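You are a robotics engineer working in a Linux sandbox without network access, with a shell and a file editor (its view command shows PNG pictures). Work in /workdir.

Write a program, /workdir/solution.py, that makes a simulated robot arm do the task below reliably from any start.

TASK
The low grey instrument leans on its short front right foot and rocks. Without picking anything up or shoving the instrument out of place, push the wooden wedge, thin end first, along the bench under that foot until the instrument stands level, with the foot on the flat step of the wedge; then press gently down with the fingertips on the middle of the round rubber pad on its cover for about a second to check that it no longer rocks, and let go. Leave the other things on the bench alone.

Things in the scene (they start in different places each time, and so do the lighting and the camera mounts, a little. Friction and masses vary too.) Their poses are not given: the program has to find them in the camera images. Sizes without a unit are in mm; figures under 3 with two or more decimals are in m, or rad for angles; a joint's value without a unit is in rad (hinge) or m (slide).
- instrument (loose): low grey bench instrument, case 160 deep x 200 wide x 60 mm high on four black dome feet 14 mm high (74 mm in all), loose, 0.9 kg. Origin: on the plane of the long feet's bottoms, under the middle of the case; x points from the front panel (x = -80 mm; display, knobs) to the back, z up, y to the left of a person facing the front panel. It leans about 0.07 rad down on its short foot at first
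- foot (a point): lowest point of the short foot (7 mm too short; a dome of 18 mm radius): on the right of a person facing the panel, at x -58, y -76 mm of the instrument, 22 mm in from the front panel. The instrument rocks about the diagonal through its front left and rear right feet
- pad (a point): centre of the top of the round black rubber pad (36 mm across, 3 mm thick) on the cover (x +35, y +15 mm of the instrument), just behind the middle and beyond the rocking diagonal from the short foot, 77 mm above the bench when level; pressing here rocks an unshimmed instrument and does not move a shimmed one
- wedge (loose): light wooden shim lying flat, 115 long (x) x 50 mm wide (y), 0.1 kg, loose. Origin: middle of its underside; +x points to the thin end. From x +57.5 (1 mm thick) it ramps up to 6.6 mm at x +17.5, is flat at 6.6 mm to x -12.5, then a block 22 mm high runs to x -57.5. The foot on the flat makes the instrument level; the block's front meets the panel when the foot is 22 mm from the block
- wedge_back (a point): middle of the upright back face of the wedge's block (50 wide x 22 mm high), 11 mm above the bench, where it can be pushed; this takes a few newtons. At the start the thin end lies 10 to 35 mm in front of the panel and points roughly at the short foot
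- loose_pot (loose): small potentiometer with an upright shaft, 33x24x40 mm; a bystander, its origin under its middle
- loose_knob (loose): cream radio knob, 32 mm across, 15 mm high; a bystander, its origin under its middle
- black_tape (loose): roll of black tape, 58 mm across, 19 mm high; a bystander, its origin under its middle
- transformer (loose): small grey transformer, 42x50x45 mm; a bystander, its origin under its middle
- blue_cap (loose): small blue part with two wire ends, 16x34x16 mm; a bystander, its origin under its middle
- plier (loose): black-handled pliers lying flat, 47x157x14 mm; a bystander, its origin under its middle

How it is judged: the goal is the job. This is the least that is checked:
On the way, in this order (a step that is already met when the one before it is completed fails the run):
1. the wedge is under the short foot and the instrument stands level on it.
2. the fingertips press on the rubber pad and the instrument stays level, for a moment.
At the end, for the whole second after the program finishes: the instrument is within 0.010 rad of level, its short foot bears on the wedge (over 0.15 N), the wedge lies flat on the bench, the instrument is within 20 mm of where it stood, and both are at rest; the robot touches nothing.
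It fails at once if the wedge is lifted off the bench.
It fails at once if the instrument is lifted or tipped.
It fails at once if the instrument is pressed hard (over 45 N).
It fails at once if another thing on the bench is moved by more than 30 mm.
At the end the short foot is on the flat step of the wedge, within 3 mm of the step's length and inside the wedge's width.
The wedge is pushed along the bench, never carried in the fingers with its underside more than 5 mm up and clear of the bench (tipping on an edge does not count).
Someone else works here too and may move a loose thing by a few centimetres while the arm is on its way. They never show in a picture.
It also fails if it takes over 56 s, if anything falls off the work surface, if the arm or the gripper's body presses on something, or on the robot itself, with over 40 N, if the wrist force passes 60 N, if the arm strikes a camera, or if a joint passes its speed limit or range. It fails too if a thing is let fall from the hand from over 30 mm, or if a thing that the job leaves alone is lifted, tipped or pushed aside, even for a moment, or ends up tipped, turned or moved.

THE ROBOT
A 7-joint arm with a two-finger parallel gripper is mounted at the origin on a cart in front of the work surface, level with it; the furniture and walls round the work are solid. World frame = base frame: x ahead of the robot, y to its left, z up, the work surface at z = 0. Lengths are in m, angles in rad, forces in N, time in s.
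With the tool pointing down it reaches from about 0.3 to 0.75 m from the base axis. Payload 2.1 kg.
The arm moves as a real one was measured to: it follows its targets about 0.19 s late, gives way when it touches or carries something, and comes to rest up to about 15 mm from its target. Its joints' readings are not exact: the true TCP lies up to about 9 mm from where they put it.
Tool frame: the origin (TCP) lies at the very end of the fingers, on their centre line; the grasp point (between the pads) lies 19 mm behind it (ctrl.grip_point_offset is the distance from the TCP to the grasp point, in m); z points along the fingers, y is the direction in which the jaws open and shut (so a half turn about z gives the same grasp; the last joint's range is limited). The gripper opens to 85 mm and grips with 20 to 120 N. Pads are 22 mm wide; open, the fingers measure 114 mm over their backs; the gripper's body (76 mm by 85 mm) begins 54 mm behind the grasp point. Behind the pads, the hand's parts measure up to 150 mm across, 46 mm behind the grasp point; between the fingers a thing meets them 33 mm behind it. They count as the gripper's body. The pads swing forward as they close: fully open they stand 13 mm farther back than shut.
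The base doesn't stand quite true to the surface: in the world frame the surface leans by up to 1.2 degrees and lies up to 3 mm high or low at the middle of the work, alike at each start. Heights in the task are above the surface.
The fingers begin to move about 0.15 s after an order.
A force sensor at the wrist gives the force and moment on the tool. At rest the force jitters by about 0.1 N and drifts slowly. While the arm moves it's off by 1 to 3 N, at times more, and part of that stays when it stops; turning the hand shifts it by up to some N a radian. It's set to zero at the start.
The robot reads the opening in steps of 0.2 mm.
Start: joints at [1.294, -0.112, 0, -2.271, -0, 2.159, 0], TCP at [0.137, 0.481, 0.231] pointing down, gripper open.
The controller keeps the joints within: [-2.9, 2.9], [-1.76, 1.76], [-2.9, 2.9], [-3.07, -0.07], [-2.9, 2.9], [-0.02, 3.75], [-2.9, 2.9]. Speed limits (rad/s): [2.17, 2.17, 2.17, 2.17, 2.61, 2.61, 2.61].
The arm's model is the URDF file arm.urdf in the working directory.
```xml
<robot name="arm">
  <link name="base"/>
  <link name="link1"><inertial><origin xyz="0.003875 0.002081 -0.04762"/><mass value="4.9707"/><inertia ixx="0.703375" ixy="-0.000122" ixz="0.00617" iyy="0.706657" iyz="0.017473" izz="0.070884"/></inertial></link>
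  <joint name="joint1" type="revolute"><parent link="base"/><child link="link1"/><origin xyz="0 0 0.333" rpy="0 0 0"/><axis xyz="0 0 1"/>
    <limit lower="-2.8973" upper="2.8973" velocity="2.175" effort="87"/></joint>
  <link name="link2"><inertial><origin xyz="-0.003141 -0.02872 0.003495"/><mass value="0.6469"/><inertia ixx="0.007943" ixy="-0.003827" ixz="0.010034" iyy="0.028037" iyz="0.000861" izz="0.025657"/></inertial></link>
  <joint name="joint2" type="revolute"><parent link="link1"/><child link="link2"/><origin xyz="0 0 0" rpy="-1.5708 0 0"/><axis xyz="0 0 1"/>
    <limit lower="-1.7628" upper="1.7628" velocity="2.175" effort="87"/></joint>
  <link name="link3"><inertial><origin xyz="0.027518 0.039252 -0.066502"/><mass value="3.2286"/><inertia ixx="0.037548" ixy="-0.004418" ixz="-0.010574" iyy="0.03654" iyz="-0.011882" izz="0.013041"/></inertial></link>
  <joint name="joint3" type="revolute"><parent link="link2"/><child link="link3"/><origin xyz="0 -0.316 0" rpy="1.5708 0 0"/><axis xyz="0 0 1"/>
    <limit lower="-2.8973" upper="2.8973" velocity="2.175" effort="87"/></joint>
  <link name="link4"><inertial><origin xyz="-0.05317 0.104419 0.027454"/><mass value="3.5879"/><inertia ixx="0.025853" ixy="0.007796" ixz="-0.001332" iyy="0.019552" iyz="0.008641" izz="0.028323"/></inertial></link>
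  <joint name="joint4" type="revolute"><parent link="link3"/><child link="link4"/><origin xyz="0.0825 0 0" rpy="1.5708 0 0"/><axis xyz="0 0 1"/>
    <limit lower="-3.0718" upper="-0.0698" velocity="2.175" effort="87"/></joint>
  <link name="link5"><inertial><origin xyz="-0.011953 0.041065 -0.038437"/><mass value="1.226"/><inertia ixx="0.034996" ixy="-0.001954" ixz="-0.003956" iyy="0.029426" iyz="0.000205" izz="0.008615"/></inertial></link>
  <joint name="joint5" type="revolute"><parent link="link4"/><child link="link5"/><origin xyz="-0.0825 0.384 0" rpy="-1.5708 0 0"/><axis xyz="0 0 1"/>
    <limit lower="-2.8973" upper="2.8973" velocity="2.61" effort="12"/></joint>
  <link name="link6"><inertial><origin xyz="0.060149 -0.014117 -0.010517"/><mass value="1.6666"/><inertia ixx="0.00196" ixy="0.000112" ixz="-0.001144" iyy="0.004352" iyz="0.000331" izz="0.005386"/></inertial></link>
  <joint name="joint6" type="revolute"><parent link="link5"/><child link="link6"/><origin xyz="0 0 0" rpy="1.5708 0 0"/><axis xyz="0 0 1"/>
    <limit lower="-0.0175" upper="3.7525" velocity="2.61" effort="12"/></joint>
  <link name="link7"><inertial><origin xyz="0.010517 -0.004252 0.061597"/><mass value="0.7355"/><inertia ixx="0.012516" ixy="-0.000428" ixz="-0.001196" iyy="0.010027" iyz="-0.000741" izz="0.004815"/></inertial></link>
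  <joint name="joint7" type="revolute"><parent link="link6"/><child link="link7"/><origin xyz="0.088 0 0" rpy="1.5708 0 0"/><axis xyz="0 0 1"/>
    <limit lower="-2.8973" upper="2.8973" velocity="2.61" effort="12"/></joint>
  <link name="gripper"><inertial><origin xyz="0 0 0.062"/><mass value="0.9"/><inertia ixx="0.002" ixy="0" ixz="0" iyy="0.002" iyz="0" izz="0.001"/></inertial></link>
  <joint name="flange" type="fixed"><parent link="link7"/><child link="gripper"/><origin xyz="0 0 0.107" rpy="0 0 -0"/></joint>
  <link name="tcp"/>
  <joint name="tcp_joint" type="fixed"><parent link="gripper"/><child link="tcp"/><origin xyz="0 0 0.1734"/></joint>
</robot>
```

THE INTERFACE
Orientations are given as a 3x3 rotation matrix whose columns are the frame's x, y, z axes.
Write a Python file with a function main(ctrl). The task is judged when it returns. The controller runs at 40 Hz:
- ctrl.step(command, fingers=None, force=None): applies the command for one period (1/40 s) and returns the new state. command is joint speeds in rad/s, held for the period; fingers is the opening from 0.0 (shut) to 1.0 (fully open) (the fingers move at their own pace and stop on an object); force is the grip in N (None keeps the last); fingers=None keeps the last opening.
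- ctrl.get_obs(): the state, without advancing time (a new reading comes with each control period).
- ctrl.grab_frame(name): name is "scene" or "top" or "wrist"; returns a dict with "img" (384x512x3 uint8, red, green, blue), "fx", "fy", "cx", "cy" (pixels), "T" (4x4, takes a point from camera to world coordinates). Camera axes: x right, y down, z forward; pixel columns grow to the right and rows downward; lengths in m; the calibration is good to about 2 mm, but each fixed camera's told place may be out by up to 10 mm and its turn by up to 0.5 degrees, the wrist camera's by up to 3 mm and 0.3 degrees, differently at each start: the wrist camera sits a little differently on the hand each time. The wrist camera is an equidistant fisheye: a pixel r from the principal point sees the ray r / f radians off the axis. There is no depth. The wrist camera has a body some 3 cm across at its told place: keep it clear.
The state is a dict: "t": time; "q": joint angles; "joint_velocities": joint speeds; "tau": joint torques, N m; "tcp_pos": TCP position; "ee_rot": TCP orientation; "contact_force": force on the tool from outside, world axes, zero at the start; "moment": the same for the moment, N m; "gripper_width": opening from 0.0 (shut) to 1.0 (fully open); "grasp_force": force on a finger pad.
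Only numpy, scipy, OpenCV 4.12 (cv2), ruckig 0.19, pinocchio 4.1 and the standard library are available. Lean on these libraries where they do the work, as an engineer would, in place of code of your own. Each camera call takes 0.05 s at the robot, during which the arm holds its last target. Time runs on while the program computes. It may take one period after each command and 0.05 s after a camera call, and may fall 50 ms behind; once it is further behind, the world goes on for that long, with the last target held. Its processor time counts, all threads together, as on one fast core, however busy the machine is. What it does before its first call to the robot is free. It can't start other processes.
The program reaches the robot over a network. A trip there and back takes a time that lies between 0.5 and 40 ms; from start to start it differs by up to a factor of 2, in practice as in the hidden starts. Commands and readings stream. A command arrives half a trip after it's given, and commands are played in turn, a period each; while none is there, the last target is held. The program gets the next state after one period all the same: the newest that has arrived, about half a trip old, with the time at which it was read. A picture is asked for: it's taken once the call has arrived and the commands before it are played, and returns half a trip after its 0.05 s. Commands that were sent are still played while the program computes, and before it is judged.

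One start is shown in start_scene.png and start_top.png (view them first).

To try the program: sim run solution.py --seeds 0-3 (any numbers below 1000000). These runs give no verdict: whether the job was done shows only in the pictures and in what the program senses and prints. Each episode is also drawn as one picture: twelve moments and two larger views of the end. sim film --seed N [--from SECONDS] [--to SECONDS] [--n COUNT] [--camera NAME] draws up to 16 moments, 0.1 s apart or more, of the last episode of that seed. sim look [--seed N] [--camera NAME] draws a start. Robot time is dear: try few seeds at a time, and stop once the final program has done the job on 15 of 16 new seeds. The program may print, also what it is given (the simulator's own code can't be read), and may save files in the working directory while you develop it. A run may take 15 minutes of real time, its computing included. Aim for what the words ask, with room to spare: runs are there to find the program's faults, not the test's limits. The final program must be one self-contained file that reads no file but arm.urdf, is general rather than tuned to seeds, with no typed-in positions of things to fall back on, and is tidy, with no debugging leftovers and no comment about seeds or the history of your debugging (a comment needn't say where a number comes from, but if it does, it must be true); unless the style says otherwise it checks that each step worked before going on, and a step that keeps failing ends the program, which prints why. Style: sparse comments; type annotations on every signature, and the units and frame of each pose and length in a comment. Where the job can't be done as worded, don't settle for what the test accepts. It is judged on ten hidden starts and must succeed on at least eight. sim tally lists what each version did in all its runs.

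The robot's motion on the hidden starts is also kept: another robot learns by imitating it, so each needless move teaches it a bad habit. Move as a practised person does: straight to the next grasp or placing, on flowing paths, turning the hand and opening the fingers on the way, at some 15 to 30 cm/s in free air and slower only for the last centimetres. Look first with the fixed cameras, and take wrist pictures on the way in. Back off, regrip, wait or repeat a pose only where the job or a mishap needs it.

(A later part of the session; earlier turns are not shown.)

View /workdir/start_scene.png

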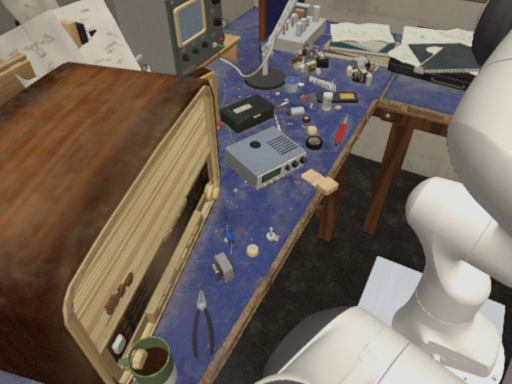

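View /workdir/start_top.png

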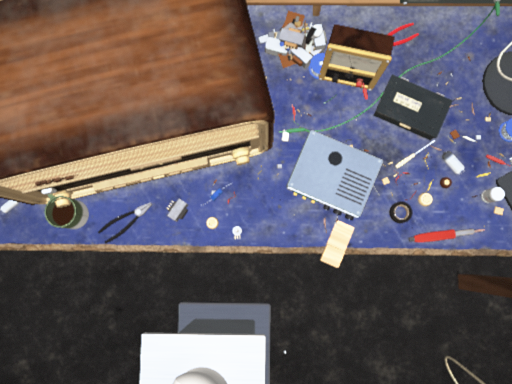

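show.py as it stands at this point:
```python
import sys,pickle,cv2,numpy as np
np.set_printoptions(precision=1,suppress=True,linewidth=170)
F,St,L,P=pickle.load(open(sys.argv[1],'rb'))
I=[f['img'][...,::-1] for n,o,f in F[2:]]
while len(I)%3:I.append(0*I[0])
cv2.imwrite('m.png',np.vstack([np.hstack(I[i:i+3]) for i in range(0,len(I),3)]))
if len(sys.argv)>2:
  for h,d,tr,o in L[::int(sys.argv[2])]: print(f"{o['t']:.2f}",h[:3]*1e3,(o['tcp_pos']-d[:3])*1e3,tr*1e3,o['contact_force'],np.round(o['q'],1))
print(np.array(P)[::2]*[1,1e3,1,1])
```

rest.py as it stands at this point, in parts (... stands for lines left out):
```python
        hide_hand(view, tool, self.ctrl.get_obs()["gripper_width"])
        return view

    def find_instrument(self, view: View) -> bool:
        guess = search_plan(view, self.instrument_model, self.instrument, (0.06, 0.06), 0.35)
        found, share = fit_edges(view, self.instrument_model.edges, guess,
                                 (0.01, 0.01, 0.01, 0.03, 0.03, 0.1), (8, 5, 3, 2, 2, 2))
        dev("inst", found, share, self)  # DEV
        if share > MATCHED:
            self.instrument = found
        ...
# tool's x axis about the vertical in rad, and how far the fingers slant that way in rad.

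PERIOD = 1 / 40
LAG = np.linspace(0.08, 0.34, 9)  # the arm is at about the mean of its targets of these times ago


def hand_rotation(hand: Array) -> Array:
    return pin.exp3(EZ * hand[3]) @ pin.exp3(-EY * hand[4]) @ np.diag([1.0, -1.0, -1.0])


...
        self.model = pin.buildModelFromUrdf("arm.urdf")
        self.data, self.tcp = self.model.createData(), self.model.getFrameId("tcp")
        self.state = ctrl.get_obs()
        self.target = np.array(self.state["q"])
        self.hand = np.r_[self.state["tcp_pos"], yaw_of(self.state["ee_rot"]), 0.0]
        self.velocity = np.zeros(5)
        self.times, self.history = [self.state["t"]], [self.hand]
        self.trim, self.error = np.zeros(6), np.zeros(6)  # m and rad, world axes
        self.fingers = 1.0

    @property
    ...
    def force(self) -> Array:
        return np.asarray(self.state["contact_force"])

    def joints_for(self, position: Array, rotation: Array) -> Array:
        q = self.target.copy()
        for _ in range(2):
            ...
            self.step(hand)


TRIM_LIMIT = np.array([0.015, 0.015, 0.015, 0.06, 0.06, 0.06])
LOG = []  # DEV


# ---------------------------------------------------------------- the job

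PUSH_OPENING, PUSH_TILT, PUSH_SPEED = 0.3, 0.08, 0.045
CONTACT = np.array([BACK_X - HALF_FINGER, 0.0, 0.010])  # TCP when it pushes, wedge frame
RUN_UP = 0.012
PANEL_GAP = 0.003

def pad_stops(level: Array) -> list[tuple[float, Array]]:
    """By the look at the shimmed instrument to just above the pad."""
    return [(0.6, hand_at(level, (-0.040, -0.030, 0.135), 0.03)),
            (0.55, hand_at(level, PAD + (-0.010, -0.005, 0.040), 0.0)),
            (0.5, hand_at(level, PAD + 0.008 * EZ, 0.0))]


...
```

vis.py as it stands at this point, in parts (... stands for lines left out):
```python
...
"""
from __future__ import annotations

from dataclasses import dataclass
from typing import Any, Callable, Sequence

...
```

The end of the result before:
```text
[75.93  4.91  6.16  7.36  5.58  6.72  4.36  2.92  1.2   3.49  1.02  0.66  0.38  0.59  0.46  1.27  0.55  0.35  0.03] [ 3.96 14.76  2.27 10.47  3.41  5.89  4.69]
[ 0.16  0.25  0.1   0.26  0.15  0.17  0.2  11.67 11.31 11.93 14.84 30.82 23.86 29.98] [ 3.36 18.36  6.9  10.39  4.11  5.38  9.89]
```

```bash
cd /workdir; cat >> t6.py <<'E'
for sh in (0,1,2,3):
  Y=[]
  for qt,O in S:
    q=np.array([o['q'] for o in O]);t=np.array([o['t'] for o in O]);v=g(np.array([o['joint_velocities'] for o in O]),1,axis=0);a=np.gradient(v,axis=0)*40
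    ok=g((np.abs(np.gradient(t)-.025)>.01)*1.,2)<.01;ok[:4]=0
    Y.append(((np.roll(qt,sh,0)-q)[ok],v[ok],a[ok]))
  e,v,a=[np.concatenate(x) for x in zip(*Y)]
  print(sh)
  for j in range(7):
    k=abs(v[:,j])>.01;A=np.c_[v[k,j],a[k,j],np.tanh(v[k,j]/.01),np.ones(k.sum())];c=np.linalg.lstsq(A,e[k,j],rcond=None)[0];print(j,c*1e3,round(np.std(A@c-e[k,j])*1e3,1))
E
python t6.py
```

```text
[75.93  4.91  6.16  7.36  5.58  6.72  4.36  2.92  1.2   3.49  1.02  0.66  0.38  0.59  0.46  1.27  0.55  0.35  0.03] [ 3.96 14.76  2.27 10.47  3.41  5.89  4.69]
[ 0.16  0.25  0.1   0.26  0.15  0.17  0.2  11.67 11.31 11.93 14.84 30.82 23.86 29.98] [ 3.36 18.36  6.9  10.39  4.11  5.38  9.89]
0
0 [209.91  12.33  10.47  -1.68] 4.4
1 [236.33  39.59  24.47 -10.13] 12.2
2 [216.06  32.38   4.83   8.47] 6.4
3 [288.11  26.59  17.14   0.76] 10.2
4 [201.94  15.57  30.48   3.86] 4.5
5 [218.94  17.56  24.08  -2.73] 5.6
6 [238.87  19.46  28.97   4.45] 11.9
1
0 [185.27   7.59  10.45  -1.62] 4.3
1 [225.94  33.77  22.88 -10.36] 11.1
2 [193.53  28.23   4.97   8.47] 6.4
3 [268.02  20.1   16.58   0.51] 9.8
4 [183.03  11.9   30.01   4.01] 4.0
5 [195.79  13.43  23.95  -2.74] 5.3
6 [216.67  15.4   28.77   4.26] 11.5
2
0 [160.5    3.41  10.42  -1.59] 4.3
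1 [213.71  28.14  21.43 -10.53] 10.2
2 [170.62  24.46   5.09   8.48] 6.4
3 [246.83  13.95  16.12   0.3 ] 9.5
4 [162.63   8.36  29.64   4.12] 3.8
5 [172.16   9.59  23.85  -2.74] 5.1
6 [193.87  11.57  28.59   4.11] 11.2
3
0 [135.62  -0.2   10.39  -1.56] 4.2
1 [199.64  22.76  20.12 -10.66] 9.5
2 [147.38  21.09   5.2    8.48] 6.4
3 [224.58   8.21  15.76   0.12] 9.4
4 [140.78   5.03  29.35   4.21] 3.6
5 [148.07   6.1   23.78  -2.72] 4.9
6 [170.5    8.    28.45   4.01] 10.9
```

```bash
cd /workdir; python - <<'E'
s=open('rest.py').read()
a=s.index("    def joints_for");b=s.index("    def sweep")
s=s[:a]+'''    def solve(self, hand: Array) -> tuple[Array, Array]:
        """Joint angles for a hand pose near the last one, and the inverse Jacobian there."""
        q = self.joints.copy()
        for _ in range(2):
            jacobian = pin.computeFrameJacobian(self.model, self.data, q, self.tcp, pin.LOCAL_WORLD_ALIGNED)
            inverse = jacobian.T @ np.linalg.inv(jacobian @ jacobian.T + 1e-4 * np.eye(6))
            now = pin.updateFramePlacement(self.model, self.data, self.tcp)
            miss = np.r_[hand[:3] - now.translation, pin.log3(hand_rotation(hand) @ now.rotation.T)]
            posture = -0.02 * q * (0, 0, 1, 0, 1, 0, 0)  # elbow and wrist stay near the arm's plane
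            q += posture + inverse @ (miss - jacobian @ posture)
        return q, inverse

    def step(self, hand: Array, yielding: bool = False) -> None:
        """Head for a hand pose for one period; a yielding hand's height is not corrected."""
        now = self.state["t"]
        due = np.array([np.interp(now - LAG, self.times, column).mean() for column in np.transpose(self.history)])
        error = np.r_[due[:3] - self.position, pin.log3(hand_rotation(due) @ self.state["ee_rot"].T)]
        error /= 1 + (np.linalg.norm(hand[:3] - due[:3]) / 0.018) ** 2  # LAG is too crude at speed
        joints, inverse = self.solve(hand)
        motion = joints - self.joints
        if yielding:
            error[2] = 0.0
        else:
            self.drag += (np.sign(motion) - self.drag) * np.minimum(0.3, np.abs(motion) / 0.003)
        self.trim = np.clip(self.trim + 2.5 * PERIOD * error, -TRIM_LIMIT, TRIM_LIMIT)
        self.lead += 0.4 * (inverse @ (self.trim + 0.4 * error) + EXTRA_LAG * motion / PERIOD - self.lead)
        target = np.clip(joints + self.lead + FRICTION * self.drag,
                         self.model.lowerPositionLimit + 0.05, self.model.upperPositionLimit - 0.05)
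        speeds = (target - self.target) / PERIOD
        speeds /= max(1.0, np.max(np.abs(speeds) / (0.7 * self.model.velocityLimit)))
        self.target += speeds * PERIOD
        self.velocity, self.hand, self.joints = (hand - self.hand) / PERIOD, hand, joints
        self.times.append(now)
        self.history.append(hand)
        self.state = self.ctrl.step(speeds, fingers=self.fingers, force=20.0)
        LOG.append((hand, due, self.trim.copy(), self.state))  # DEV
        if np.linalg.norm(self.force) > 25:
            raise Failure("the hand has run into something")

'''+s[b:]
s=s.replace('''        self.target = np.array(self.state["q"])
''','''        self.joints, self.target = np.array(self.state["q"]), np.array(self.state["q"])
''')
s=s.replace('''        self.times, self.history = [self.state["t"]], [self.hand]
        self.trim, self.error = np.zeros(6), np.zeros(6)  # m and rad, world axes
''','''        self.times, self.history = deque([self.state["t"]], 20), deque([self.hand], 20)
        self.trim = np.zeros(6)  # m and rad, world axes
        self.lead, self.drag = np.zeros(7), np.zeros(7)
''')
s=s.replace('''TRIM_LIMIT = np.array([0.015, 0.015, 0.015, 0.06, 0.06, 0.06])
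''','')
s=s.replace('''these times ago
''','''these times ago
EXTRA_LAG = np.array([0.0, 0.04, 0.0, 0.07, 0.0, 0.0, 0.02])  # s, per joint
FRICTION = np.array([0.008, 0.012, 0.006, 0.012, 0.023, 0.019, 0.021])  # rad by which each joint trails
TRIM_LIMIT = np.array([0.015, 0.015, 0.015, 0.06, 0.06, 0.06])  # m, rad
''')
s=s.replace("0.0, 0.010])  # TCP","0.0, 0.011])  # TCP")
s=s.replace('''[(0.6, hand_at(level, (-0.040, -0.030, 0.135), 0.03)),
            (0.55, hand_at(level, PAD + (-0.010, -0.005, 0.040), 0.0)),
            (0.5, hand_at''','''[(0.9, hand_at(level, (0.010, -0.008, 0.140), 0.02)),
            (0.45, hand_at(level, PAD + (0.0, 0.0, 0.030), 0.0)),
            (0.45, hand_at''')
s=s.replace('''    def find_instrument(self, view: View) -> bool:
        guess = search_plan(view, self.instrument_model, self.instrument, (0.06, 0.06), 0.35)
        found, share = fit_edges(view, self.instrument_model.edges, guess,
                                 (0.01, 0.01, 0.01, 0.03, 0.03, 0.1), (8, 5, 3, 2, 2, 2))
''','''    def find_instrument(self, view: View) -> bool:
        guesses = self.instrument, search_plan(view, self.instrument_model, self.instrument, (0.06, 0.06), 0.35)
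        found, share = max((fit_edges(view, self.instrument_model.edges, guess, (0.01, 0.01, 0.01, 0.03, 0.03, 0.1),
                                      (8, 5, 3, 2, 2, 2)) for guess in guesses), key=lambda fit: fit[1])
''')
open('rest.py','w').write(s)
v=open('vis.py').read().replace("from dataclasses","from collections import deque\nfrom dataclasses");open('vis.py','w').write(v)
E
cat vis.py rest.py wrap.py > dev.py; sim run dev.py --seeds 3-6
```

```text
seed 3: ran (16.4 s, 0.29 s of it while the program computed)
  peaks (forces smoothed over 0.04 s; joint_speed as a share of its limit): {'wrist_N': 12.85, 'joint_speed': 0.38}
  printed:
    mount [-0.0004 -0.0003 -0.0013] 1.0
    top 0.8686567164179104
    0.33 wedge [ 384.3 -334.1    0.4] [   0.   -0. -597.] 0.94 rel [-169.7  -78.4    0. ] -0.148
    4.18 inst [ 577.9 -336.6    5.5] [  35.  -86. -448.] 0.98 rel [5.9 3.2 5.1] 0.0
    4.23 wedge [ 390.3 -333.4    2.5] [  -7.  -28. -619.] 1.0 rel [-170.5  -78.3    0.6] -0.171
    5.17 wedge [ 389.9 -331.5    2.6] [  -7.  -28. -618.] 0.98 rel [-171.7  -76.7    0.6] -0.171
    plan [-0.1705 -0.0783 -0.1708] [-0.0705 -0.0782  0.0019] bend 6.6
    11.78 inst [ 575.9 -337.     3.1] [ -13.  -31. -450.] 0.88 rel [-0.5 -2.8 -2.4] -0.003
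    11.83 wedge [ 478.4 -381.4    2.2] [ -11.  -25. -443.] 0.76 rel [-68.5 -82.4  -0. ] 0.007
    foot [0.01053232 0.0063025  0.00700629] 0.005830646878895546
    14.17 press [ 576.2 -335.6    2.8] [ -16.  -26. -459.] 0.98 rel [-0.3  1.5 -0.2] -0.009
    data/r_342360.pkl
seed 4: ran (15.82 s, 0.3 s of it while the program computed)
  peaks (forces smoothed over 0.04 s; joint_speed as a share of its limit): {'wrist_N': 16.8, 'joint_speed': 0.47}
  printed:
    mount [-0.0007 -0.0003  0.0018] 1.0
    top 0.8944444444444445
    0.32 wedge [ 453.2 -255.1   -0. ] [   0.    0. -926.] 1.0 rel [-154.7  -80.4    0. ] -0.168
    3.85 inst [ 640.6 -314.     6.6] [  48.  -89. -748.] 0.98 rel [21.9  5.8  6.7] 0.011
    3.91 wedge [ 470.2 -266.5    2.3] [   7.  -28. -910.] 1.0 rel [-157.4  -80.8    0.3] -0.164
    4.83 wedge [ 469. -265.    2.] [   7.  -28. -909.] 1.0 rel [-1.593e+02 -8.050e+01  1.000e-01] -0.163
    plan [-0.1574 -0.0808 -0.1627] [-0.0705 -0.0797  0.0029] bend 7.9
    11.13 inst [ 636.4 -317.4    3.7] [  -4.  -36. -749.] 0.87 rel [ 1.  -5.6 -2.7] -0.003
    11.19 wedge [ 533.5 -326.9    1.5] [   2.  -29. -745.] 0.72 rel [-69. -77.  -0.] 0.003
    foot [0.01095539 0.00092282 0.00701021] 0.009810941409206412
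    13.59 press [ 635.8 -315.5    4. ] [  -6.   -4. -748.] 1.0 rel [-1.7  0.9  0.4] 0.001
    data/r_340666.pkl
seed 5: ran (15.91 s, 0.28 s of it while the program computed)
  peaks (forces smoothed over 0.04 s; joint_speed as a share of its limit): {'wrist_N': 13.89, 'joint_speed': 0.42}
  printed:
    mount [-0.0021 -0.0009  0.0009] 0.9642857142857143
    top 0.8694444444444445
    0.33 wedge [ 418.9 -246.1    0.5] [  -0.   -0. -852.] 1.0 rel [-152.9  -77.5    0. ] -0.136
    3.81 inst [ 596.8 -293.6    5.7] [  49.  -88. -710.] 0.99 rel [12.5  3.5  5.3] 0.006
    3.86 wedge [ 428.5 -251.8    1.5] [   7.  -28. -842.] 0.96 rel [-155.1  -77.8    0.3] -0.133
    4.78 wedge [ 427.5 -250.4    1.3] [   7.  -28. -840.] 0.96 rel [-156.8  -77.4    0.2] -0.132
    plan [-0.1551 -0.0778 -0.1319] [-0.0705 -0.0785  0.0017] bend 5.4
    11.04 inst [ 593.6 -296.1    2.7] [  -0.  -37. -712.] 0.89 rel [ 0.8 -4.5 -2.9] -0.004
    11.09 wedge [ 490.7 -309.     0.5] [   4.  -28. -716.] 0.72 rel [-69.5 -77.1  -0. ] -0.004
    foot [0.01149229 0.00112343 0.00701172] 0.009607508309008776
    13.68 press [ 592.6 -293.6    1.9] [  -4.  -28. -711.] 0.99 rel [-2.4  1.3 -0.8] 0.001
    data/r_315147.pkl
seed 6: ran (15.87 s, 0.3 s of it while the program computed)
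  peaks (forces smoothed over 0.04 s; joint_speed as a share of its limit): {'wrist_N': 13.05, 'joint_speed': 0.43}
  printed:
    mount [-0.0002 -0.0012 -0.0022] 1.0
    top 0.8916666666666667
    0.33 wedge [ 440.  -302.9    1. ] [  -0.    0. -658.] 1.0 rel [-146.5  -70.9    0. ] -0.088
    4.07 inst [ 611.2 -327.6    6.2] [  40.  -89. -573.] 0.98 rel [10.9  0.7  5.2] -0.002
    4.12 wedge [ 448.3 -306.7    2.9] [  -4.  -29. -659.] 1.0 rel [-148.3  -70.6    0.5] -0.087
    5.05 wedge [ 447.6 -305.3    2.8] [  -4.  -29. -658.] 0.98 rel [-149.7  -69.7    0.4] -0.086
    plan [-0.1483 -0.0706 -0.0862] [-0.0705 -0.0751 -0.0017] bend 2.2
    11.12 inst [ 608.2 -329.5    3.6] [  -8.  -37. -575.] 0.87 rel [-0.2 -4.1 -2.5] -0.003
    11.17 wedge [ 509.4 -355.9    2.1] [  -6.  -28. -580.] 0.83 rel [-68.6 -75.9  -0.1] -0.005
    foot [ 1.05991639e-02 -7.55626101e-05  7.05025755e-03] 0.00893838525734053
    13.66 press [ 606.9 -328.1    3.1] [ -11.  -29. -573.] 1.0 rel [-1.9  0.5 -0.5] 0.002
    data/r_321266.pkl
seed 3 drawn, picture: /workdir/pics/film_9_3.png
seed 4 drawn, picture: /workdir/pics/film_9_4.png
seed 5 drawn, picture: /workdir/pics/film_9_5.png
seed 6 drawn, picture: /workdir/pics/film_9_6.png
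4 run
```

View /workdir/pics/film_9_4.png

```bash
cd /workdir; python show.py data/r_340666.pkl 4 | tail -n +32 | head -125
```

View /workdir/m.png

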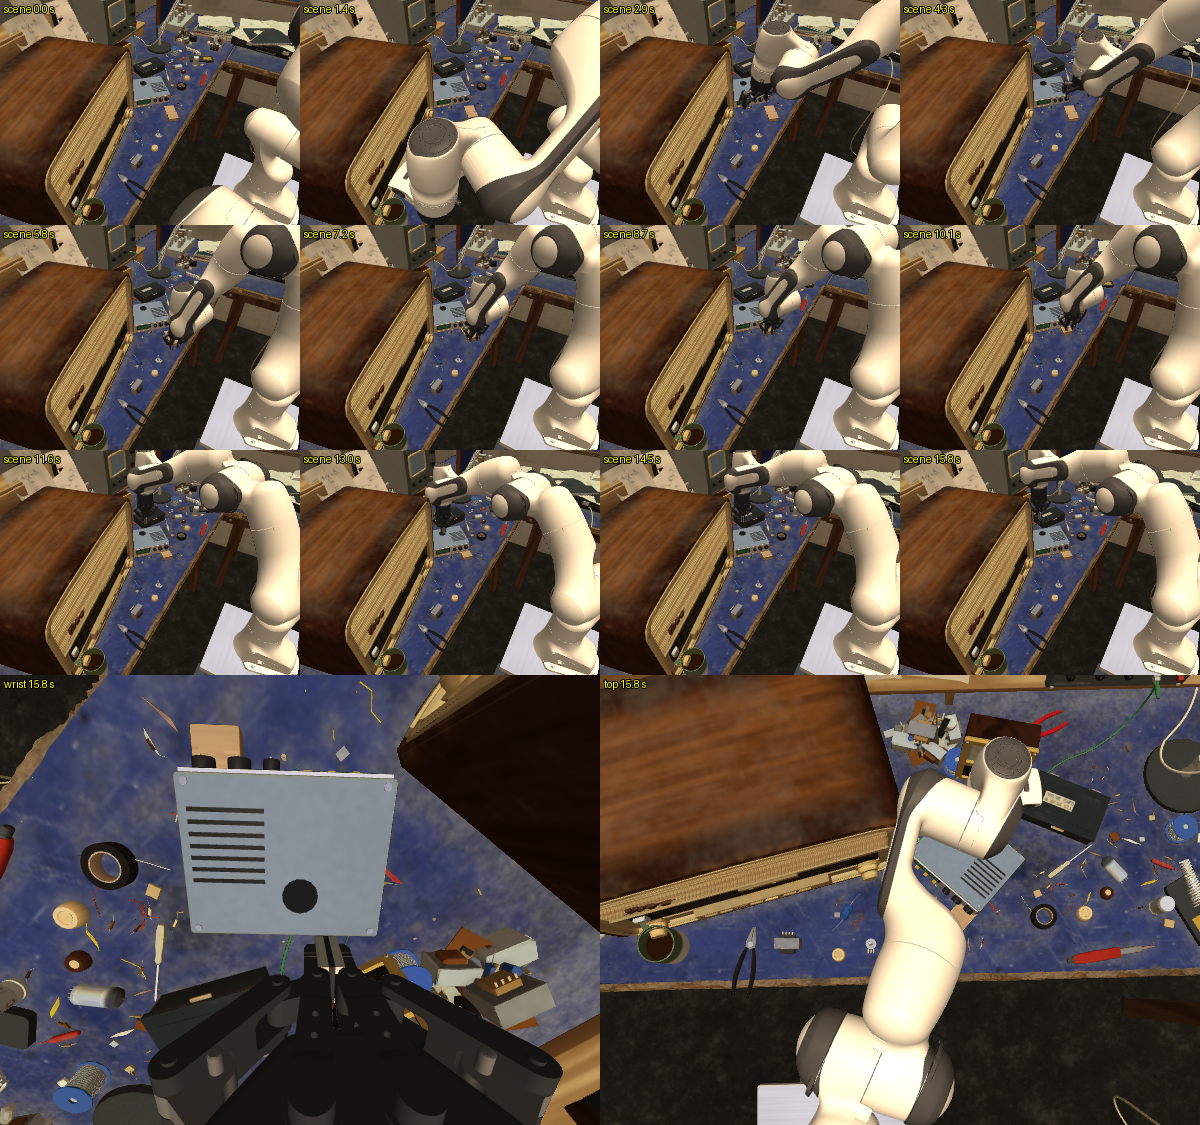

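```text
3.44 [ 441.2 -185.2  219.3] [-1.7 -2.7  1.7] [-1.  -1.3  1.5  1.5 -3.7 -8.5] [2.9 0.8 0.4] [-0.2 -0.4 -0.1 -2.7 -0.3  2.6  0.7]
3.54 [ 438.3 -195.1  213.7] [-3.  -2.1 -0.4] [-0.9 -1.4  1.3  1.  -3.5 -9.1] [0.9 1.3 0.1] [-0.3 -0.4 -0.1 -2.7 -0.3  2.6  0.8]
3.64 [ 435.2 -202.7  206.5] [-4.6 -1.3 -3.6] [-0.6 -1.5  1.4  0.4 -4.  -9.6] [ 0.6  2.8 -1.7] [-0.3 -0.3 -0.1 -2.7 -0.4  2.6  0.8]
3.74 [ 431.9 -208.1  197.5] [-6.  -0.3 -7. ] [ -0.2  -1.6   1.7  -0.5  -5.3 -10. ] [1.1 0.9 0.1] [-0.3 -0.3 -0.  -2.7 -0.4  2.6  0.8]
3.98 [ 428.9 -211.6  186.8] [ -7.4   1.4 -10.8] [  0.7  -1.9   2.8  -2.   -8.4 -10. ] [ 0.1  0.1 -0.9] [-0.4 -0.3 -0.  -2.7 -0.4  2.7  0.8]
4.08 [ 426.7 -213.6  174.3] [-6.4  2.3 -9.7] [  1.7  -2.3   4.2  -3.8 -11.9 -10. ] [ 0.6  1.3 -0.8] [-0.4 -0.3 -0.  -2.7 -0.4  2.7  0.8]
4.18 [ 425.1 -214.2  160.4] [-5.2  2.3 -7.6] [  2.3  -2.6   5.   -4.8 -13.9  -9.8] [0.8 0.2 0.6] [-0.4 -0.3 -0.  -2.7 -0.4  2.7  0.8]
4.28 [ 423.9 -213.7  145.6] [-5.2  1.5 -5.8] [  2.6  -2.7   5.3  -5.3 -15.   -9.5] [ 1.4  1.2 -1.5] [-0.4 -0.2 -0.  -2.7 -0.4  2.7  0.8]
4.38 [ 423.  -212.2  130.2] [-5.8  1.  -4.2] [  3.   -2.8   5.4  -5.5 -15.6  -9.1] [ 0.2  1.2 -0.3] [-0.4 -0.2  0.  -2.7 -0.4  2.7  0.8]
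4.48 [ 422.2 -210.1  114.7] [-4.7  0.4 -2.3] [  3.3  -2.9   5.4  -5.3 -16.   -8.6] [ 0.5  1.5 -1.1] [-0.5 -0.2  0.  -2.7 -0.4  2.7  0.8]
4.58 [ 421.4 -207.4   99.5] [-3.  -0.1  0.2] [  3.5  -2.9   5.3  -5.  -15.8  -8. ] [ 0.7  2.4 -1.2] [-0.5 -0.1  0.  -2.7 -0.4  2.8  0.8]
4.68 [ 420.4 -204.4   85.1] [-1.6 -0.6  2.5] [  3.6  -2.8   5.   -4.5 -15.2  -7.4] [ 1.5  0.3 -0.5] [-0.5 -0.1  0.  -2.7 -0.3  2.8  0.8]
4.86 [ 419.1 -201.3   71.8] [-0.2  1.3 -6.4] [  3.7  -2.7   4.6  -3.9 -14.2  -6.8] [1.8 2.4 1.9] [-0.5 -0.   0.  -2.7 -0.3  2.8  0.7]
4.96 [ 417.4 -198.4   59.8] [ 1.5 -1.1  3.8] [  3.5  -2.5   3.7  -2.7 -12.3  -6.3] [-0.2  1.3 -0.6] [-0.5  0.   0.  -2.7 -0.3  2.8  0.7]
5.06 [ 415.6 -195.8   49.3] [ 2.3 -1.5  3.7] [  3.3  -2.3   3.   -1.5 -10.6  -6. ] [ 0.5  2.5 -0.8] [-0.5  0.   0.  -2.7 -0.3  2.8  0.7]
5.16 [ 413.9 -193.8   40.2] [ 2.2 -1.4  2.6] [ 3.  -2.1  2.4 -0.4 -9.1 -5.8] [ 1.   1.8 -0.4] [-0.5  0.1  0.  -2.6 -0.2  2.9  0.7]
5.26 [ 412.5 -192.4   32.4] [ 2.  -1.3  2.3] [ 2.7 -1.9  1.9  0.4 -7.7 -5.6] [ 1.8  0.6 -0.1] [-0.5  0.1  0.  -2.6 -0.2  2.9  0.7]
5.36 [ 411.7 -191.7   25.9] [ 1.8 -1.4  2.2] [ 2.4 -1.7  1.3  1.3 -6.2 -5.5] [-0.2  1.9 -0.4] [-0.5  0.1  0.  -2.6 -0.2  2.9  0.7]
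5.46 [ 411.7 -191.9   20.5] [ 1.7 -1.7  1.9] [ 2.1 -1.4  0.7  2.3 -4.5 -5.1] [ 0.4  0.7 -0.6] [-0.5  0.1  0.  -2.6 -0.2  2.9  0.6]
5.56 [ 412.6 -193.    16.4] [ 1.7 -1.8  1.5] [ 1.8 -1.   0.1  3.1 -2.9 -4.6] [ 1.   1.5 -0.4] [-0.5  0.2  0.  -2.6 -0.2  2.9  0.6]
5.66 [ 414.1 -194.8   13.4] [ 2.1 -1.7  1.2] [ 1.4 -0.7 -0.5  3.8 -1.2 -3.8] [ 0.6  2.1 -0.1] [-0.5  0.2  0.  -2.6 -0.2  2.9  0.6]
5.76 [ 416.1 -197.4   11.5] [ 2.6 -1.2  1. ] [ 1.  -0.4 -0.9  4.1  0.4 -2.9] [1.1 1.3 0.4] [-0.5  0.2  0.  -2.6 -0.1  2.9  0.6]
5.86 [ 418.6 -200.5   10.8] [ 3.1 -1.   0.9] [ 0.5 -0.3 -1.3  4.3  1.9 -2. ] [ 0.3  0.9 -0.3] [-0.5  0.2  0.  -2.6 -0.1  2.9  0.6]
5.96 [ 421.4 -204.1   10.9] [ 2.9 -1.   0.6] [-0.  -0.2 -1.6  4.3  3.3 -1.4] [ 0.6  1.2 -0.1] [-0.5  0.2  0.  -2.6 -0.1  2.9  0.6]
6.06 [ 424.2 -207.7   11. ] [ 1.3 -0.7 -0.7] [-0.4 -0.2 -1.6  4.3  4.3 -0.9] [ 1.2  1.7 -0.6] [-0.5  0.2  0.  -2.6 -0.1  2.9  0.6]
6.16 [ 426.8 -211.5   11.1] [-0.9 -0.4 -2.2] [-0.4 -0.2 -1.4  4.   4.5 -0.5] [ 0.7  1.1 -1.1] [-0.5  0.2 -0.  -2.6 -0.1  2.9  0.6]
6.26 [ 428.  -216.8   11.3] [-2.1 -0.6 -2.8] [ 0.  -0.3 -0.9  3.5  3.9  0.1] [0.5 1.4 0. ] [-0.5  0.3 -0.  -2.5 -0.1  2.9  0.6]
6.36 [ 429.5 -221.8   11.4] [-1.9 -0.1 -2.5] [ 0.5 -0.4 -0.4  3.1  3.   1.5] [-0.4  1.4 -0.4] [-0.5  0.3 -0.  -2.5 -0.1  2.9  0.5]
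6.46 [ 431.2 -226.6   11.5] [-1.4  0.8 -2.1] [ 0.9 -0.7  0.1  2.7  1.9  2.3] [ 0.1  1.3 -1.1] [-0.5  0.3 -0.  -2.5 -0.1  2.9  0.5]
6.56 [ 433.2 -231.1   11.6] [-1.2  0.3 -1.5] [ 1.2 -1.   0.4  2.6  0.7  3. ] [ 1.1  2.1 -0.2] [-0.5  0.3 -0.  -2.5 -0.1  2.9  0.5]
6.66 [ 435.4 -235.3   11.8] [-1.2 -0.9 -1. ] [ 1.5 -1.3  0.7  2.7 -0.3  4. ] [ 0.  1. -0.] [-0.5  0.3 -0.  -2.5 -0.1  2.9  0.4]
6.76 [ 437.8 -239.4   11.9] [-1.3 -1.9 -0.6] [ 1.9 -1.2  0.8  2.9 -1.   5. ] [ 0.1  2.1 -0.9] [-0.5  0.3 -0.  -2.5 -0.1  2.8  0.4]
6.86 [ 440.4 -243.2   12. ] [-1.2 -2.5 -0.3] [ 2.2 -1.   0.9  3.2 -1.6  5.9] [ 0.1  1.7 -0.3] [-0.5  0.3  0.  -2.5 -0.1  2.8  0.3]
6.96 [ 443.2 -246.8   12.1] [-0.8 -2.3 -0.1] [ 2.5 -0.7  1.   3.5 -2.   6.6] [0.9 1.1 0.4] [-0.5  0.3  0.  -2.5 -0.1  2.8  0.3]
7.06 [ 446.1 -250.3   12.3] [-0.5 -1.7 -0.1] [ 2.8 -0.5  1.   3.8 -2.2  7.1] [-0.4  1.5  0.6] [-0.5  0.3  0.  -2.5 -0.1  2.8  0.3]
7.16 [ 449.2 -253.5   12.4] [-1.5 -0.2 -0.1] [ 3.1 -0.5  1.   3.8 -2.7  7.4] [-1.   1.8 -0.1] [-0.5  0.3  0.  -2.4 -0.1  2.8  0.3]
7.26 [ 452.5 -256.6   12.5] [-2.1  0.7 -0.2] [ 3.6 -0.7  1.1  3.4 -3.7  7.6] [-1.2  2.6  0.7] [-0.5  0.3  0.  -2.4 -0.1  2.8  0.2]
7.36 [ 455.9 -259.6   12.7] [-2.2  0.7 -0.3] [ 4.2 -1.   1.1  3.  -4.8  7.8] [-0.5  2.3  0.3] [-0.5  0.3  0.  -2.4 -0.1  2.8  0.2]
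7.46 [ 459.4 -262.4   12.8] [-2.  -0.  -0.3] [ 4.7 -1.3  1.2  2.6 -5.7  8. ] [-0.8  2.7  0.4] [-0.5  0.3  0.  -2.4 -0.1  2.8  0.2]
7.56 [ 463.  -265.1   12.9] [-1.4 -0.5 -0.4] [ 5.3 -1.3  1.3  2.2 -6.3  8.3] [-0.8  2.1  0.5] [-0.5  0.3  0.  -2.4 -0.1  2.8  0.2]
7.66 [ 466.8 -267.6   13. ] [-0.5 -0.3 -0.4] [ 5.6 -1.4  1.3  1.9 -6.7  8.4] [-0.5  2.8  0.2] [-0.5  0.4  0.  -2.4 -0.   2.8  0.2]
7.76 [ 470.7 -270.    13.2] [ 0.2 -0.1 -0.4] [ 5.9 -1.5  1.4  1.5 -6.9  8.3] [-0.   1.7 -0.2] [-0.5  0.4  0.  -2.4 -0.   2.8  0.2]
7.86 [ 474.6 -272.3   13.3] [ 0.7  0.  -0.4] [ 6.  -1.6  1.5  0.8 -6.8  8.4] [-0.1  2.5 -0. ] [-0.5  0.4  0.  -2.3 -0.   2.8  0.2]
7.96 [ 477.4 -273.9   13.4] [ 1.   0.2 -0.5] [ 6.  -1.7  1.6 -0.3 -6.4  8.7] [-0.9  3.3 -0.3] [-0.5  0.4  0.  -2.3 -0.   2.8  0.2]
8.06 [ 479.3 -274.8   13.4] [ 1.2  0.3 -0.6] [ 6.  -1.9  1.7 -1.6 -5.8  9.5] [-0.   1.9  0.3] [-0.5  0.4  0.  -2.3 -0.   2.8  0.2]
8.16 [ 480.5 -275.5   13.5] [ 1.1  0.6 -0.7] [ 5.9 -2.1  1.9 -2.9 -5.4 10.4] [0.  1.2 0.7] [-0.5  0.4  0.  -2.3 -0.   2.8  0.2]
8.26 [ 481.3 -275.9   13.5] [ 0.8  0.9 -0.7] [ 5.7 -2.3  2.  -4.  -5.2 11.3] [-0.1  2.6  1.2] [-0.5  0.4 -0.  -2.3 -0.   2.8  0.2]
8.36 [ 482.1 -276.3   13.5] [ 0.3  1.2 -0.7] [ 5.7 -2.6  2.2 -5.  -5.3 12.1] [-0.7  2.9  1. ] [-0.5  0.4 -0.  -2.3 -0.   2.8  0.3]
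8.46 [ 482.8 -276.7   13.6] [-0.1  1.3 -0.7] [ 5.7 -2.9  2.4 -5.9 -5.5 12.7] [-0.9  2.6  0.8] [-0.5  0.4 -0.  -2.3 -0.   2.8  0.3]
8.56 [ 482.9 -276.7   13.6] [-0.3  1.3 -0.7] [ 5.8 -3.3  2.6 -6.7 -5.9 13.1] [-0.8  2.4  0.4] [-0.5  0.4 -0.  -2.3 -0.   2.8  0.3]
8.66 [ 482.9 -276.7   13.6] [-0.3  1.1 -0.7] [ 5.9 -3.6  2.8 -7.3 -6.2 13.4] [-0.2  2.1  1.1] [-0.5  0.4 -0.  -2.3 -0.   2.7  0.3]
8.76 [ 482.9 -276.7   13.6] [-0.4  0.9 -0.7] [ 6.  -3.9  2.9 -7.8 -6.5 13.4] [-0.3  2.3  0.7] [-0.5  0.4 -0.  -2.3 -0.   2.7  0.3]
8.86 [ 482.9 -276.7   13.6] [-0.3  0.9 -0.7] [ 6.1 -4.1  3.1 -8.2 -6.8 13.2] [-0.4  2.   0.6] [-0.5  0.4 -0.  -2.3 -0.   2.7  0.3]
8.96 [ 482.9 -276.7   13.6] [-0.3  0.8 -0.7] [ 6.2 -4.3  3.3 -8.5 -7.1 13.1] [-0.4  2.2  0.7] [-0.5  0.4 -0.  -2.3 -0.   2.7  0.3]
9.06 [ 482.9 -276.7   13.6] [-0.3  0.8 -0.7] [ 6.2 -4.5  3.5 -8.8 -7.5 12.9] [-0.5  2.3  0.7] [-0.5  0.4 -0.  -2.3 -0.   2.7  0.3]
9.16 [ 482.9 -276.7   13.6] [-0.3  0.8 -0.7] [ 6.3 -4.7  3.7 -9.1 -7.8 12.7] [-0.3  2.1  0.4] [-0.5  0.4 -0.  -2.3 -0.   2.7  0.3]
9.26 [ 482.5 -276.4   13.4] [-0.2  0.6 -0.7] [ 6.4 -4.9  3.8 -9.3 -8.2 12.5] [-0.2  2.2  0.5] [-0.5  0.4 -0.  -2.3 -0.   2.7  0.3]
9.36 [ 480.2 -274.1   12.7] [-0.1  0.4 -0.6] [ 6.4 -5.1  4.  -9.4 -8.5 12.4] [0.2 2.1 0.6] [-0.5  0.4 -0.  -2.3 -0.   2.7  0.3]
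9.46 [ 476.5 -270.7   12.9] [ 0.7 -0.3 -0.4] [ 6.3 -5.1  4.1 -9.6 -8.8 12.2] [-0.4  1.7  0.5] [-0.5  0.4 -0.  -2.3 -0.   2.7  0.3]
9.56 [ 472.5 -267.2   15.8] [ 2.8 -2.1 -0.2] [ 6.  -4.8  4.2 -9.6 -9.  12.1] [-0.1  1.   0.8] [-0.5  0.4 -0.  -2.3 -0.   2.8  0.3]
9.66 [ 469.1 -264.5   22.9] [ 5.7 -4.1 -1.1] [ 5.2 -4.2  4.3 -9.4 -8.8 11.8] [1.3 0.5 0.3] [-0.5  0.4 -0.  -2.3 -0.   2.8  0.3]
9.76 [ 466.9 -262.9   33.4] [ 5.9 -3.8 -3.6] [ 4.2 -3.5  4.6 -9.  -8.4 11.3] [ 0.4  0.7 -0.3] [-0.5  0.4 -0.  -2.3 -0.   2.8  0.3]
9.86 [ 466.5 -262.4   46.5] [ 5.7 -2.7 -5.8] [ 3.5 -3.1  5.2 -8.9 -8.4 10.7] [-0.3  0.8 -0.2] [-0.5  0.4 -0.  -2.3 -0.   2.8  0.3]
9.96 [ 468.5 -263.2   61.1] [ 6.  -2.1 -5.8] [ 3.  -2.9  5.9 -8.8 -8.3 10. ] [-0.5  0.1 -0.8] [-0.5  0.3 -0.  -2.3 -0.   2.7  0.3]
10.06 [ 473.3 -265.4   76.3] [ 9.2 -3.4 -1.8] [ 2.6 -2.7  6.4 -8.7 -8.1  9.3] [-0.8  0.6 -1.5] [-0.5  0.3 -0.  -2.3 -0.   2.7  0.3]
10.16 [ 481.6 -268.9   91.1] [13.5 -5.6  6. ] [ 2.  -2.5  6.6 -8.2 -7.2  8.7] [-0.5  1.3 -0.8] [-0.5  0.3 -0.  -2.3 -0.   2.7  0.3]
10.26 [ 493.2 -273.8  104.8] [16.6 -7.3 14.7] [ 1.3 -2.2  6.3 -7.3 -5.8  8.2] [ 0.8  2.4 -0. ] [-0.5  0.2 -0.  -2.3 -0.   2.6  0.3]
10.36 [ 508.2 -279.8  116.9] [17.6 -7.9 21.4] [ 0.6 -1.9  5.7 -6.2 -4.1  7.6] [ 0.5  1.9 -1. ] [-0.5  0.2 -0.  -2.3 -0.   2.6  0.3]
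10.46 [ 525.7 -286.6  127.3] [15.6 -6.7 23. ] [ 0.1 -1.6  4.9 -5.2 -2.4  7.1] [-0.2  0.9 -0.3] [-0.5  0.2 -0.  -2.2 -0.   2.5  0.3]
10.56 [ 545.  -293.8  135.8] [13.  -4.5 23.3] [-0.3 -1.5  4.2 -4.2 -1.   6.6] [ 0.6  0.6 -0.8] [-0.5  0.2 -0.  -2.2 -0.   2.5  0.3]
10.66 [ 565.1 -301.1  142.4] [11.7 -2.8 24.1] [-0.6 -1.4  3.5 -3.3  0.3  6.2] [-0.7  1.   0.2] [-0.5  0.2 -0.  -2.1 -0.   2.4  0.3]
10.76 [ 585.3 -308.   146.9] [11.5 -1.6 25. ] [-0.8 -1.4  2.8 -2.5  1.6  5.9] [ 0.4  0.1 -0.8] [-0.5  0.3 -0.  -2.  -0.   2.4  0.3]
10.86 [ 604.8 -314.2  149.2] [11.4 -0.5 25.3] [-1.  -1.4  2.  -1.6  3.1  5.6] [0.3 1.5 0. ] [-0.5  0.3 -0.  -1.9 -0.   2.3  0.3]
10.96 [ 622.7 -319.2  149.1] [10.9  0.5 24.3] [-1.3 -1.5  1.1 -0.7  4.7  5.4] [1.7 0.8 1. ] [-0.5  0.4 -0.  -1.8 -0.   2.3  0.3]
11.06 [ 638.2 -322.7  146.6] [ 9.8  1.5 22.2] [-1.5 -1.6  0.1  0.2  6.5  5.1] [0.3 2.9 1.2] [-0.5  0.4  0.  -1.7 -0.   2.2  0.3]
11.29 [ 650.6 -325.1  141.5] [ 5.4  2.5 13.3] [-2.1 -2.  -1.9  2.  10.2  4.5] [ 0.4  1.  -1. ] [-0.5  0.6  0.  -1.5 -0.   2.1  0.3]
11.39 [ 659.4 -326.6  133.9] [ 0.6 -0.4 15.6] [-2.4 -2.2 -3.8  3.4 13.6  4.5] [-0.3  1.6 -0.4] [-0.5  0.6  0.  -1.5 -0.   2.1  0.3]
11.49 [ 665.3 -327.6  125. ] [-2.7 -1.4 17.7] [-2.1 -2.2 -5.6  3.9 15.5  5. ] [1.3 1.6 1.4] [-0.5  0.6  0.  -1.4 -0.   2.1  0.3]
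11.59 [ 668.8 -328.2  115.9] [-6.3 -3.3 15.3] [-1.6 -2.  -7.5  3.7 16.4  5.9] [0.6 1.7 0.6] [-0.5  0.7  0.  -1.4  0.   2.1  0.3]
11.69 [ 670.6 -328.5  107.8] [-8.7 -4.4  7.6] [-0.5 -1.6 -9.2  2.5 16.6  7.4] [1.1 1.4 0.6] [-0.5  0.7  0.  -1.3  0.   2.   0.3]
11.79 [ 671.2 -328.6  101.2] [-9.5 -4.4 -3.8] [ 0.8 -1.1 -9.9  0.6 15.6  9.1] [1.8 0.8 0. ] [-0.5  0.8  0.  -1.3  0.   2.1  0.3]
11.89 [ 671.  -328.7   96.1] [ -7.6  -4.7 -12.5] [ 2.2 -0.4 -9.1 -2.  13.8 10.9] [-0.8  0.7  0.6] [-0.5  0.8  0.  -1.3  0.   2.1  0.3]
11.99 [ 670.6 -328.7   92.3] [ -7.1  -4.3 -17.6] [ 3.6  0.5 -6.7 -5.1 11.4 12.6] [1.7 0.6 0.2] [-0.5  0.8  0.  -1.3  0.   2.1  0.3]
12.09 [ 670.3 -328.7   89.7] [ -6.5  -4.3 -14.6] [ 5.   1.3 -3.4 -9.   8.2 14.5] [-1.1  1.9  2.9] [-0.5  0.8  0.  -1.3  0.   2.1  0.3]
12.19 [ 670.3 -328.7   87.7] [ -6.2  -4.3 -10.6] [  6.4   2.3  -3.4 -13.2   4.8  16.6] [-1.   2.2  3.5] [-0.5  0.8  0.  -1.3  0.   2.1  0.3]
12.29 [ 670.3 -328.7   85.7] [-5.9 -4.3 -7.7] [  7.8   3.3  -3.4 -17.6   1.1  18.8] [-1.9  2.4  3.1] [-0.5  0.8  0.  -1.3  0.   2.1  0.3]
12.39 [ 670.3 -328.7   83.7] [-5.4 -4.4 -5.5] [  9.2   4.3  -3.4 -22.   -2.5  20.9] [-2.   2.2  3.1] [-0.5  0.8  0.  -1.3  0.   2.1  0.3]
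12.49 [ 670.3 -328.7   81.7] [-4.2 -4.9 -3.6] [ 10.3   5.4  -3.4 -26.1  -5.4  23.1] [-3.9  3.7  6.8] [-0.5  0.8  0.  -1.3  0.   2.1  0.3]
12.59 [ 670.3 -328.7   81. ] [-4.1 -4.9 -1.8] [ 11.3   6.6  -3.4 -30.   -7.8  25.3] [-5.   4.5  9.7] [-0.5  0.8  0.  -1.3  0.   2.1  0.3]
12.69 [ 670.3 -328.7   80.6] [-4.  -4.9 -0.2] [ 12.3   7.8  -3.4 -34.  -10.2  27.5] [-5.9  4.7 10.1] [-0.5  0.8  0.  -1.3  0.   2.1  0.3]
12.79 [ 670.3 -328.7   80.4] [-3.9 -4.9  0.9] [ 13.3   9.   -3.4 -37.9 -12.6  29.7] [-6.6  4.8 10.3] [-0.5  0.8  0.  -1.3  0.   2.1  0.3]
12.89 [ 670.3 -328.7   80.2] [-3.8 -4.8  1.4] [ 14.3  10.2  -3.4 -41.9 -14.9  31.9] [-7.5  5.2 10.2] [-0.5  0.8  0.  -1.3  0.   2.1  0.3]
12.99 [ 670.3 -328.7   80.1] [-3.7 -4.8  1.6] [ 15.   11.4  -3.4 -45.7 -17.1  34.1] [-8.1  5.2 10.5] [-0.5  0.8  0.  -1.3  0.   2.1  0.3]
13.09 [ 670.3 -328.7   80. ] [-3.6 -4.8  1.8] [ 15.   12.6  -3.4 -49.6 -19.2  36.2] [-9.   5.3 10.8] [-0.5  0.8  0.  -1.3  0.   2.1  0.3]
13.19 [ 670.3 -328.7   80.1] [-3.6 -4.8  1.9] [ 15.   13.8  -3.4 -53.4 -21.3  38.4] [-9.6  6.2 12.2] [-0.5  0.8  0.  -1.3  0.   2.1  0.3]
13.29 [ 670.3 -328.7   80.6] [-3.3 -5.1  2. ] [ 15.   15.   -3.4 -57.  -23.   40.6] [-9.   7.3 12.4] [-0.5  0.8  0.  -1.3  0.   2.1  0.3]
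13.39 [ 670.3 -328.7   81.1] [-2.8 -5.6  2.1] [ 15.   15.   -3.4 -60.  -24.   42.8] [-8.7  7.6 12.1] [-0.5  0.8  0.  -1.3  0.   2.1  0.3]
13.49 [ 670.3 -328.7   81.5] [-2.5 -6.   1.8] [ 15.   15.   -3.4 -60.  -24.1  45. ] [-7.6  8.4 12. ] [-0.5  0.8  0.  -1.3  0.   2.1  0.3]
13.67 [ 670.3 -328.7   83.2] [-2.3 -6.2  1.1] [ 15.   15.   -3.7 -60.  -23.5  47.3] [-6.8  9.5 12. ] [-0.5  0.8  0.  -1.3  0.   2.1  0.3]
13.77 [ 670.3 -328.7   88.9] [-1.5 -6.7  0.8] [ 15.   15.   -3.8 -60.  -22.7  49.5] [-1.   1.1 -0.8] [-0.5  0.8  0.  -1.3  0.   2.1  0.3]
13.87 [ 670.3 -328.7   97.6] [ 3.6 -9.5  0.5] [ 14.8  15.   -3.9 -60.  -20.2  51.2] [ 0.7  1.  -0.8] [-0.5  0.8  0.  -1.3  0.   2.1  0.3]
13.97 [ 670.3 -328.7  108.3] [  5.9 -11.6  -2.7] [ 14.2  15.   -3.7 -59.3 -16.3  52.4] [0.6 1.6 0.1] [-0.5  0.8  0.  -1.3  0.   2.1  0.3]
14.07 [ 670.3 -328.7  119.8] [  6.7 -13.4  -7.5] [ 13.6  15.   -3.  -57.9 -12.8  53.1] [ 1.3  2.  -1.4] [-0.5  0.8 -0.  -1.3  0.   2.1  0.3]
14.17 [ 670.3 -328.7  131. ] [  9.3 -15.3  -9. ] [ 12.9  15.   -2.  -56.1  -9.1  53.5] [ 1.7  0.9 -0.9] [-0.5  0.8 -0.  -1.3  0.   2.1  0.3]
14.27 [ 670.3 -328.7  140.8] [ 10.6 -15.7  -7. ] [ 11.9  15.   -0.9 -53.7  -4.7  53.8] [ 0.8  0.8 -0.6] [-0.5  0.8 -0.  -1.3  0.   2.1  0.3]
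14.37 [ 670.3 -328.7  148. ] [ 10.2 -15.4  -3.3] [ 10.7  15.    0.  -50.8   0.7  54. ] [0.7 0.7 0.4] [-0.5  0.8 -0.  -1.3  0.   2.1  0.3]
14.47 [ 670.3 -328.7  151.4] [  9.  -14.1   0.3] [  9.3  15.    0.6 -47.2   7.3  54. ] [ 0.1 -0.9  2. ] [-0.5  0.8 -0.  -1.3  0.   2.1  0.3]
[[  5.9 101.6   0.6  -0.1]
 [  6.  100.1   0.4  -0.1]
 [  6.   98.9  -0.1  -0.2]
 [  6.1  97.7   0.3  -0.6]
 [  6.1  96.7   0.7  -0.5]
 [  6.2  95.4   0.3  -1.1]
 [  6.2  93.7   0.6  -0.4]
 [  6.3  91.7   0.6   0. ]
 [  6.3  89.4   0.2  -0.4]
 [  6.4  87.3   1.3  -0.4]
 [  6.4  85.3  -0.   -0.5]
 [  6.5  83.    0.9  -1.1]
 [  6.5  80.6   1.   -1.1]
 [  6.6  78.    0.6  -0.2]
 [  6.6  75.4   0.7  -0.4]
 [  6.7  72.8   0.6  -0. ]
 [  6.7  70.2   0.6  -0.5]
 [  6.8  67.6   1.4  -0.9]
```

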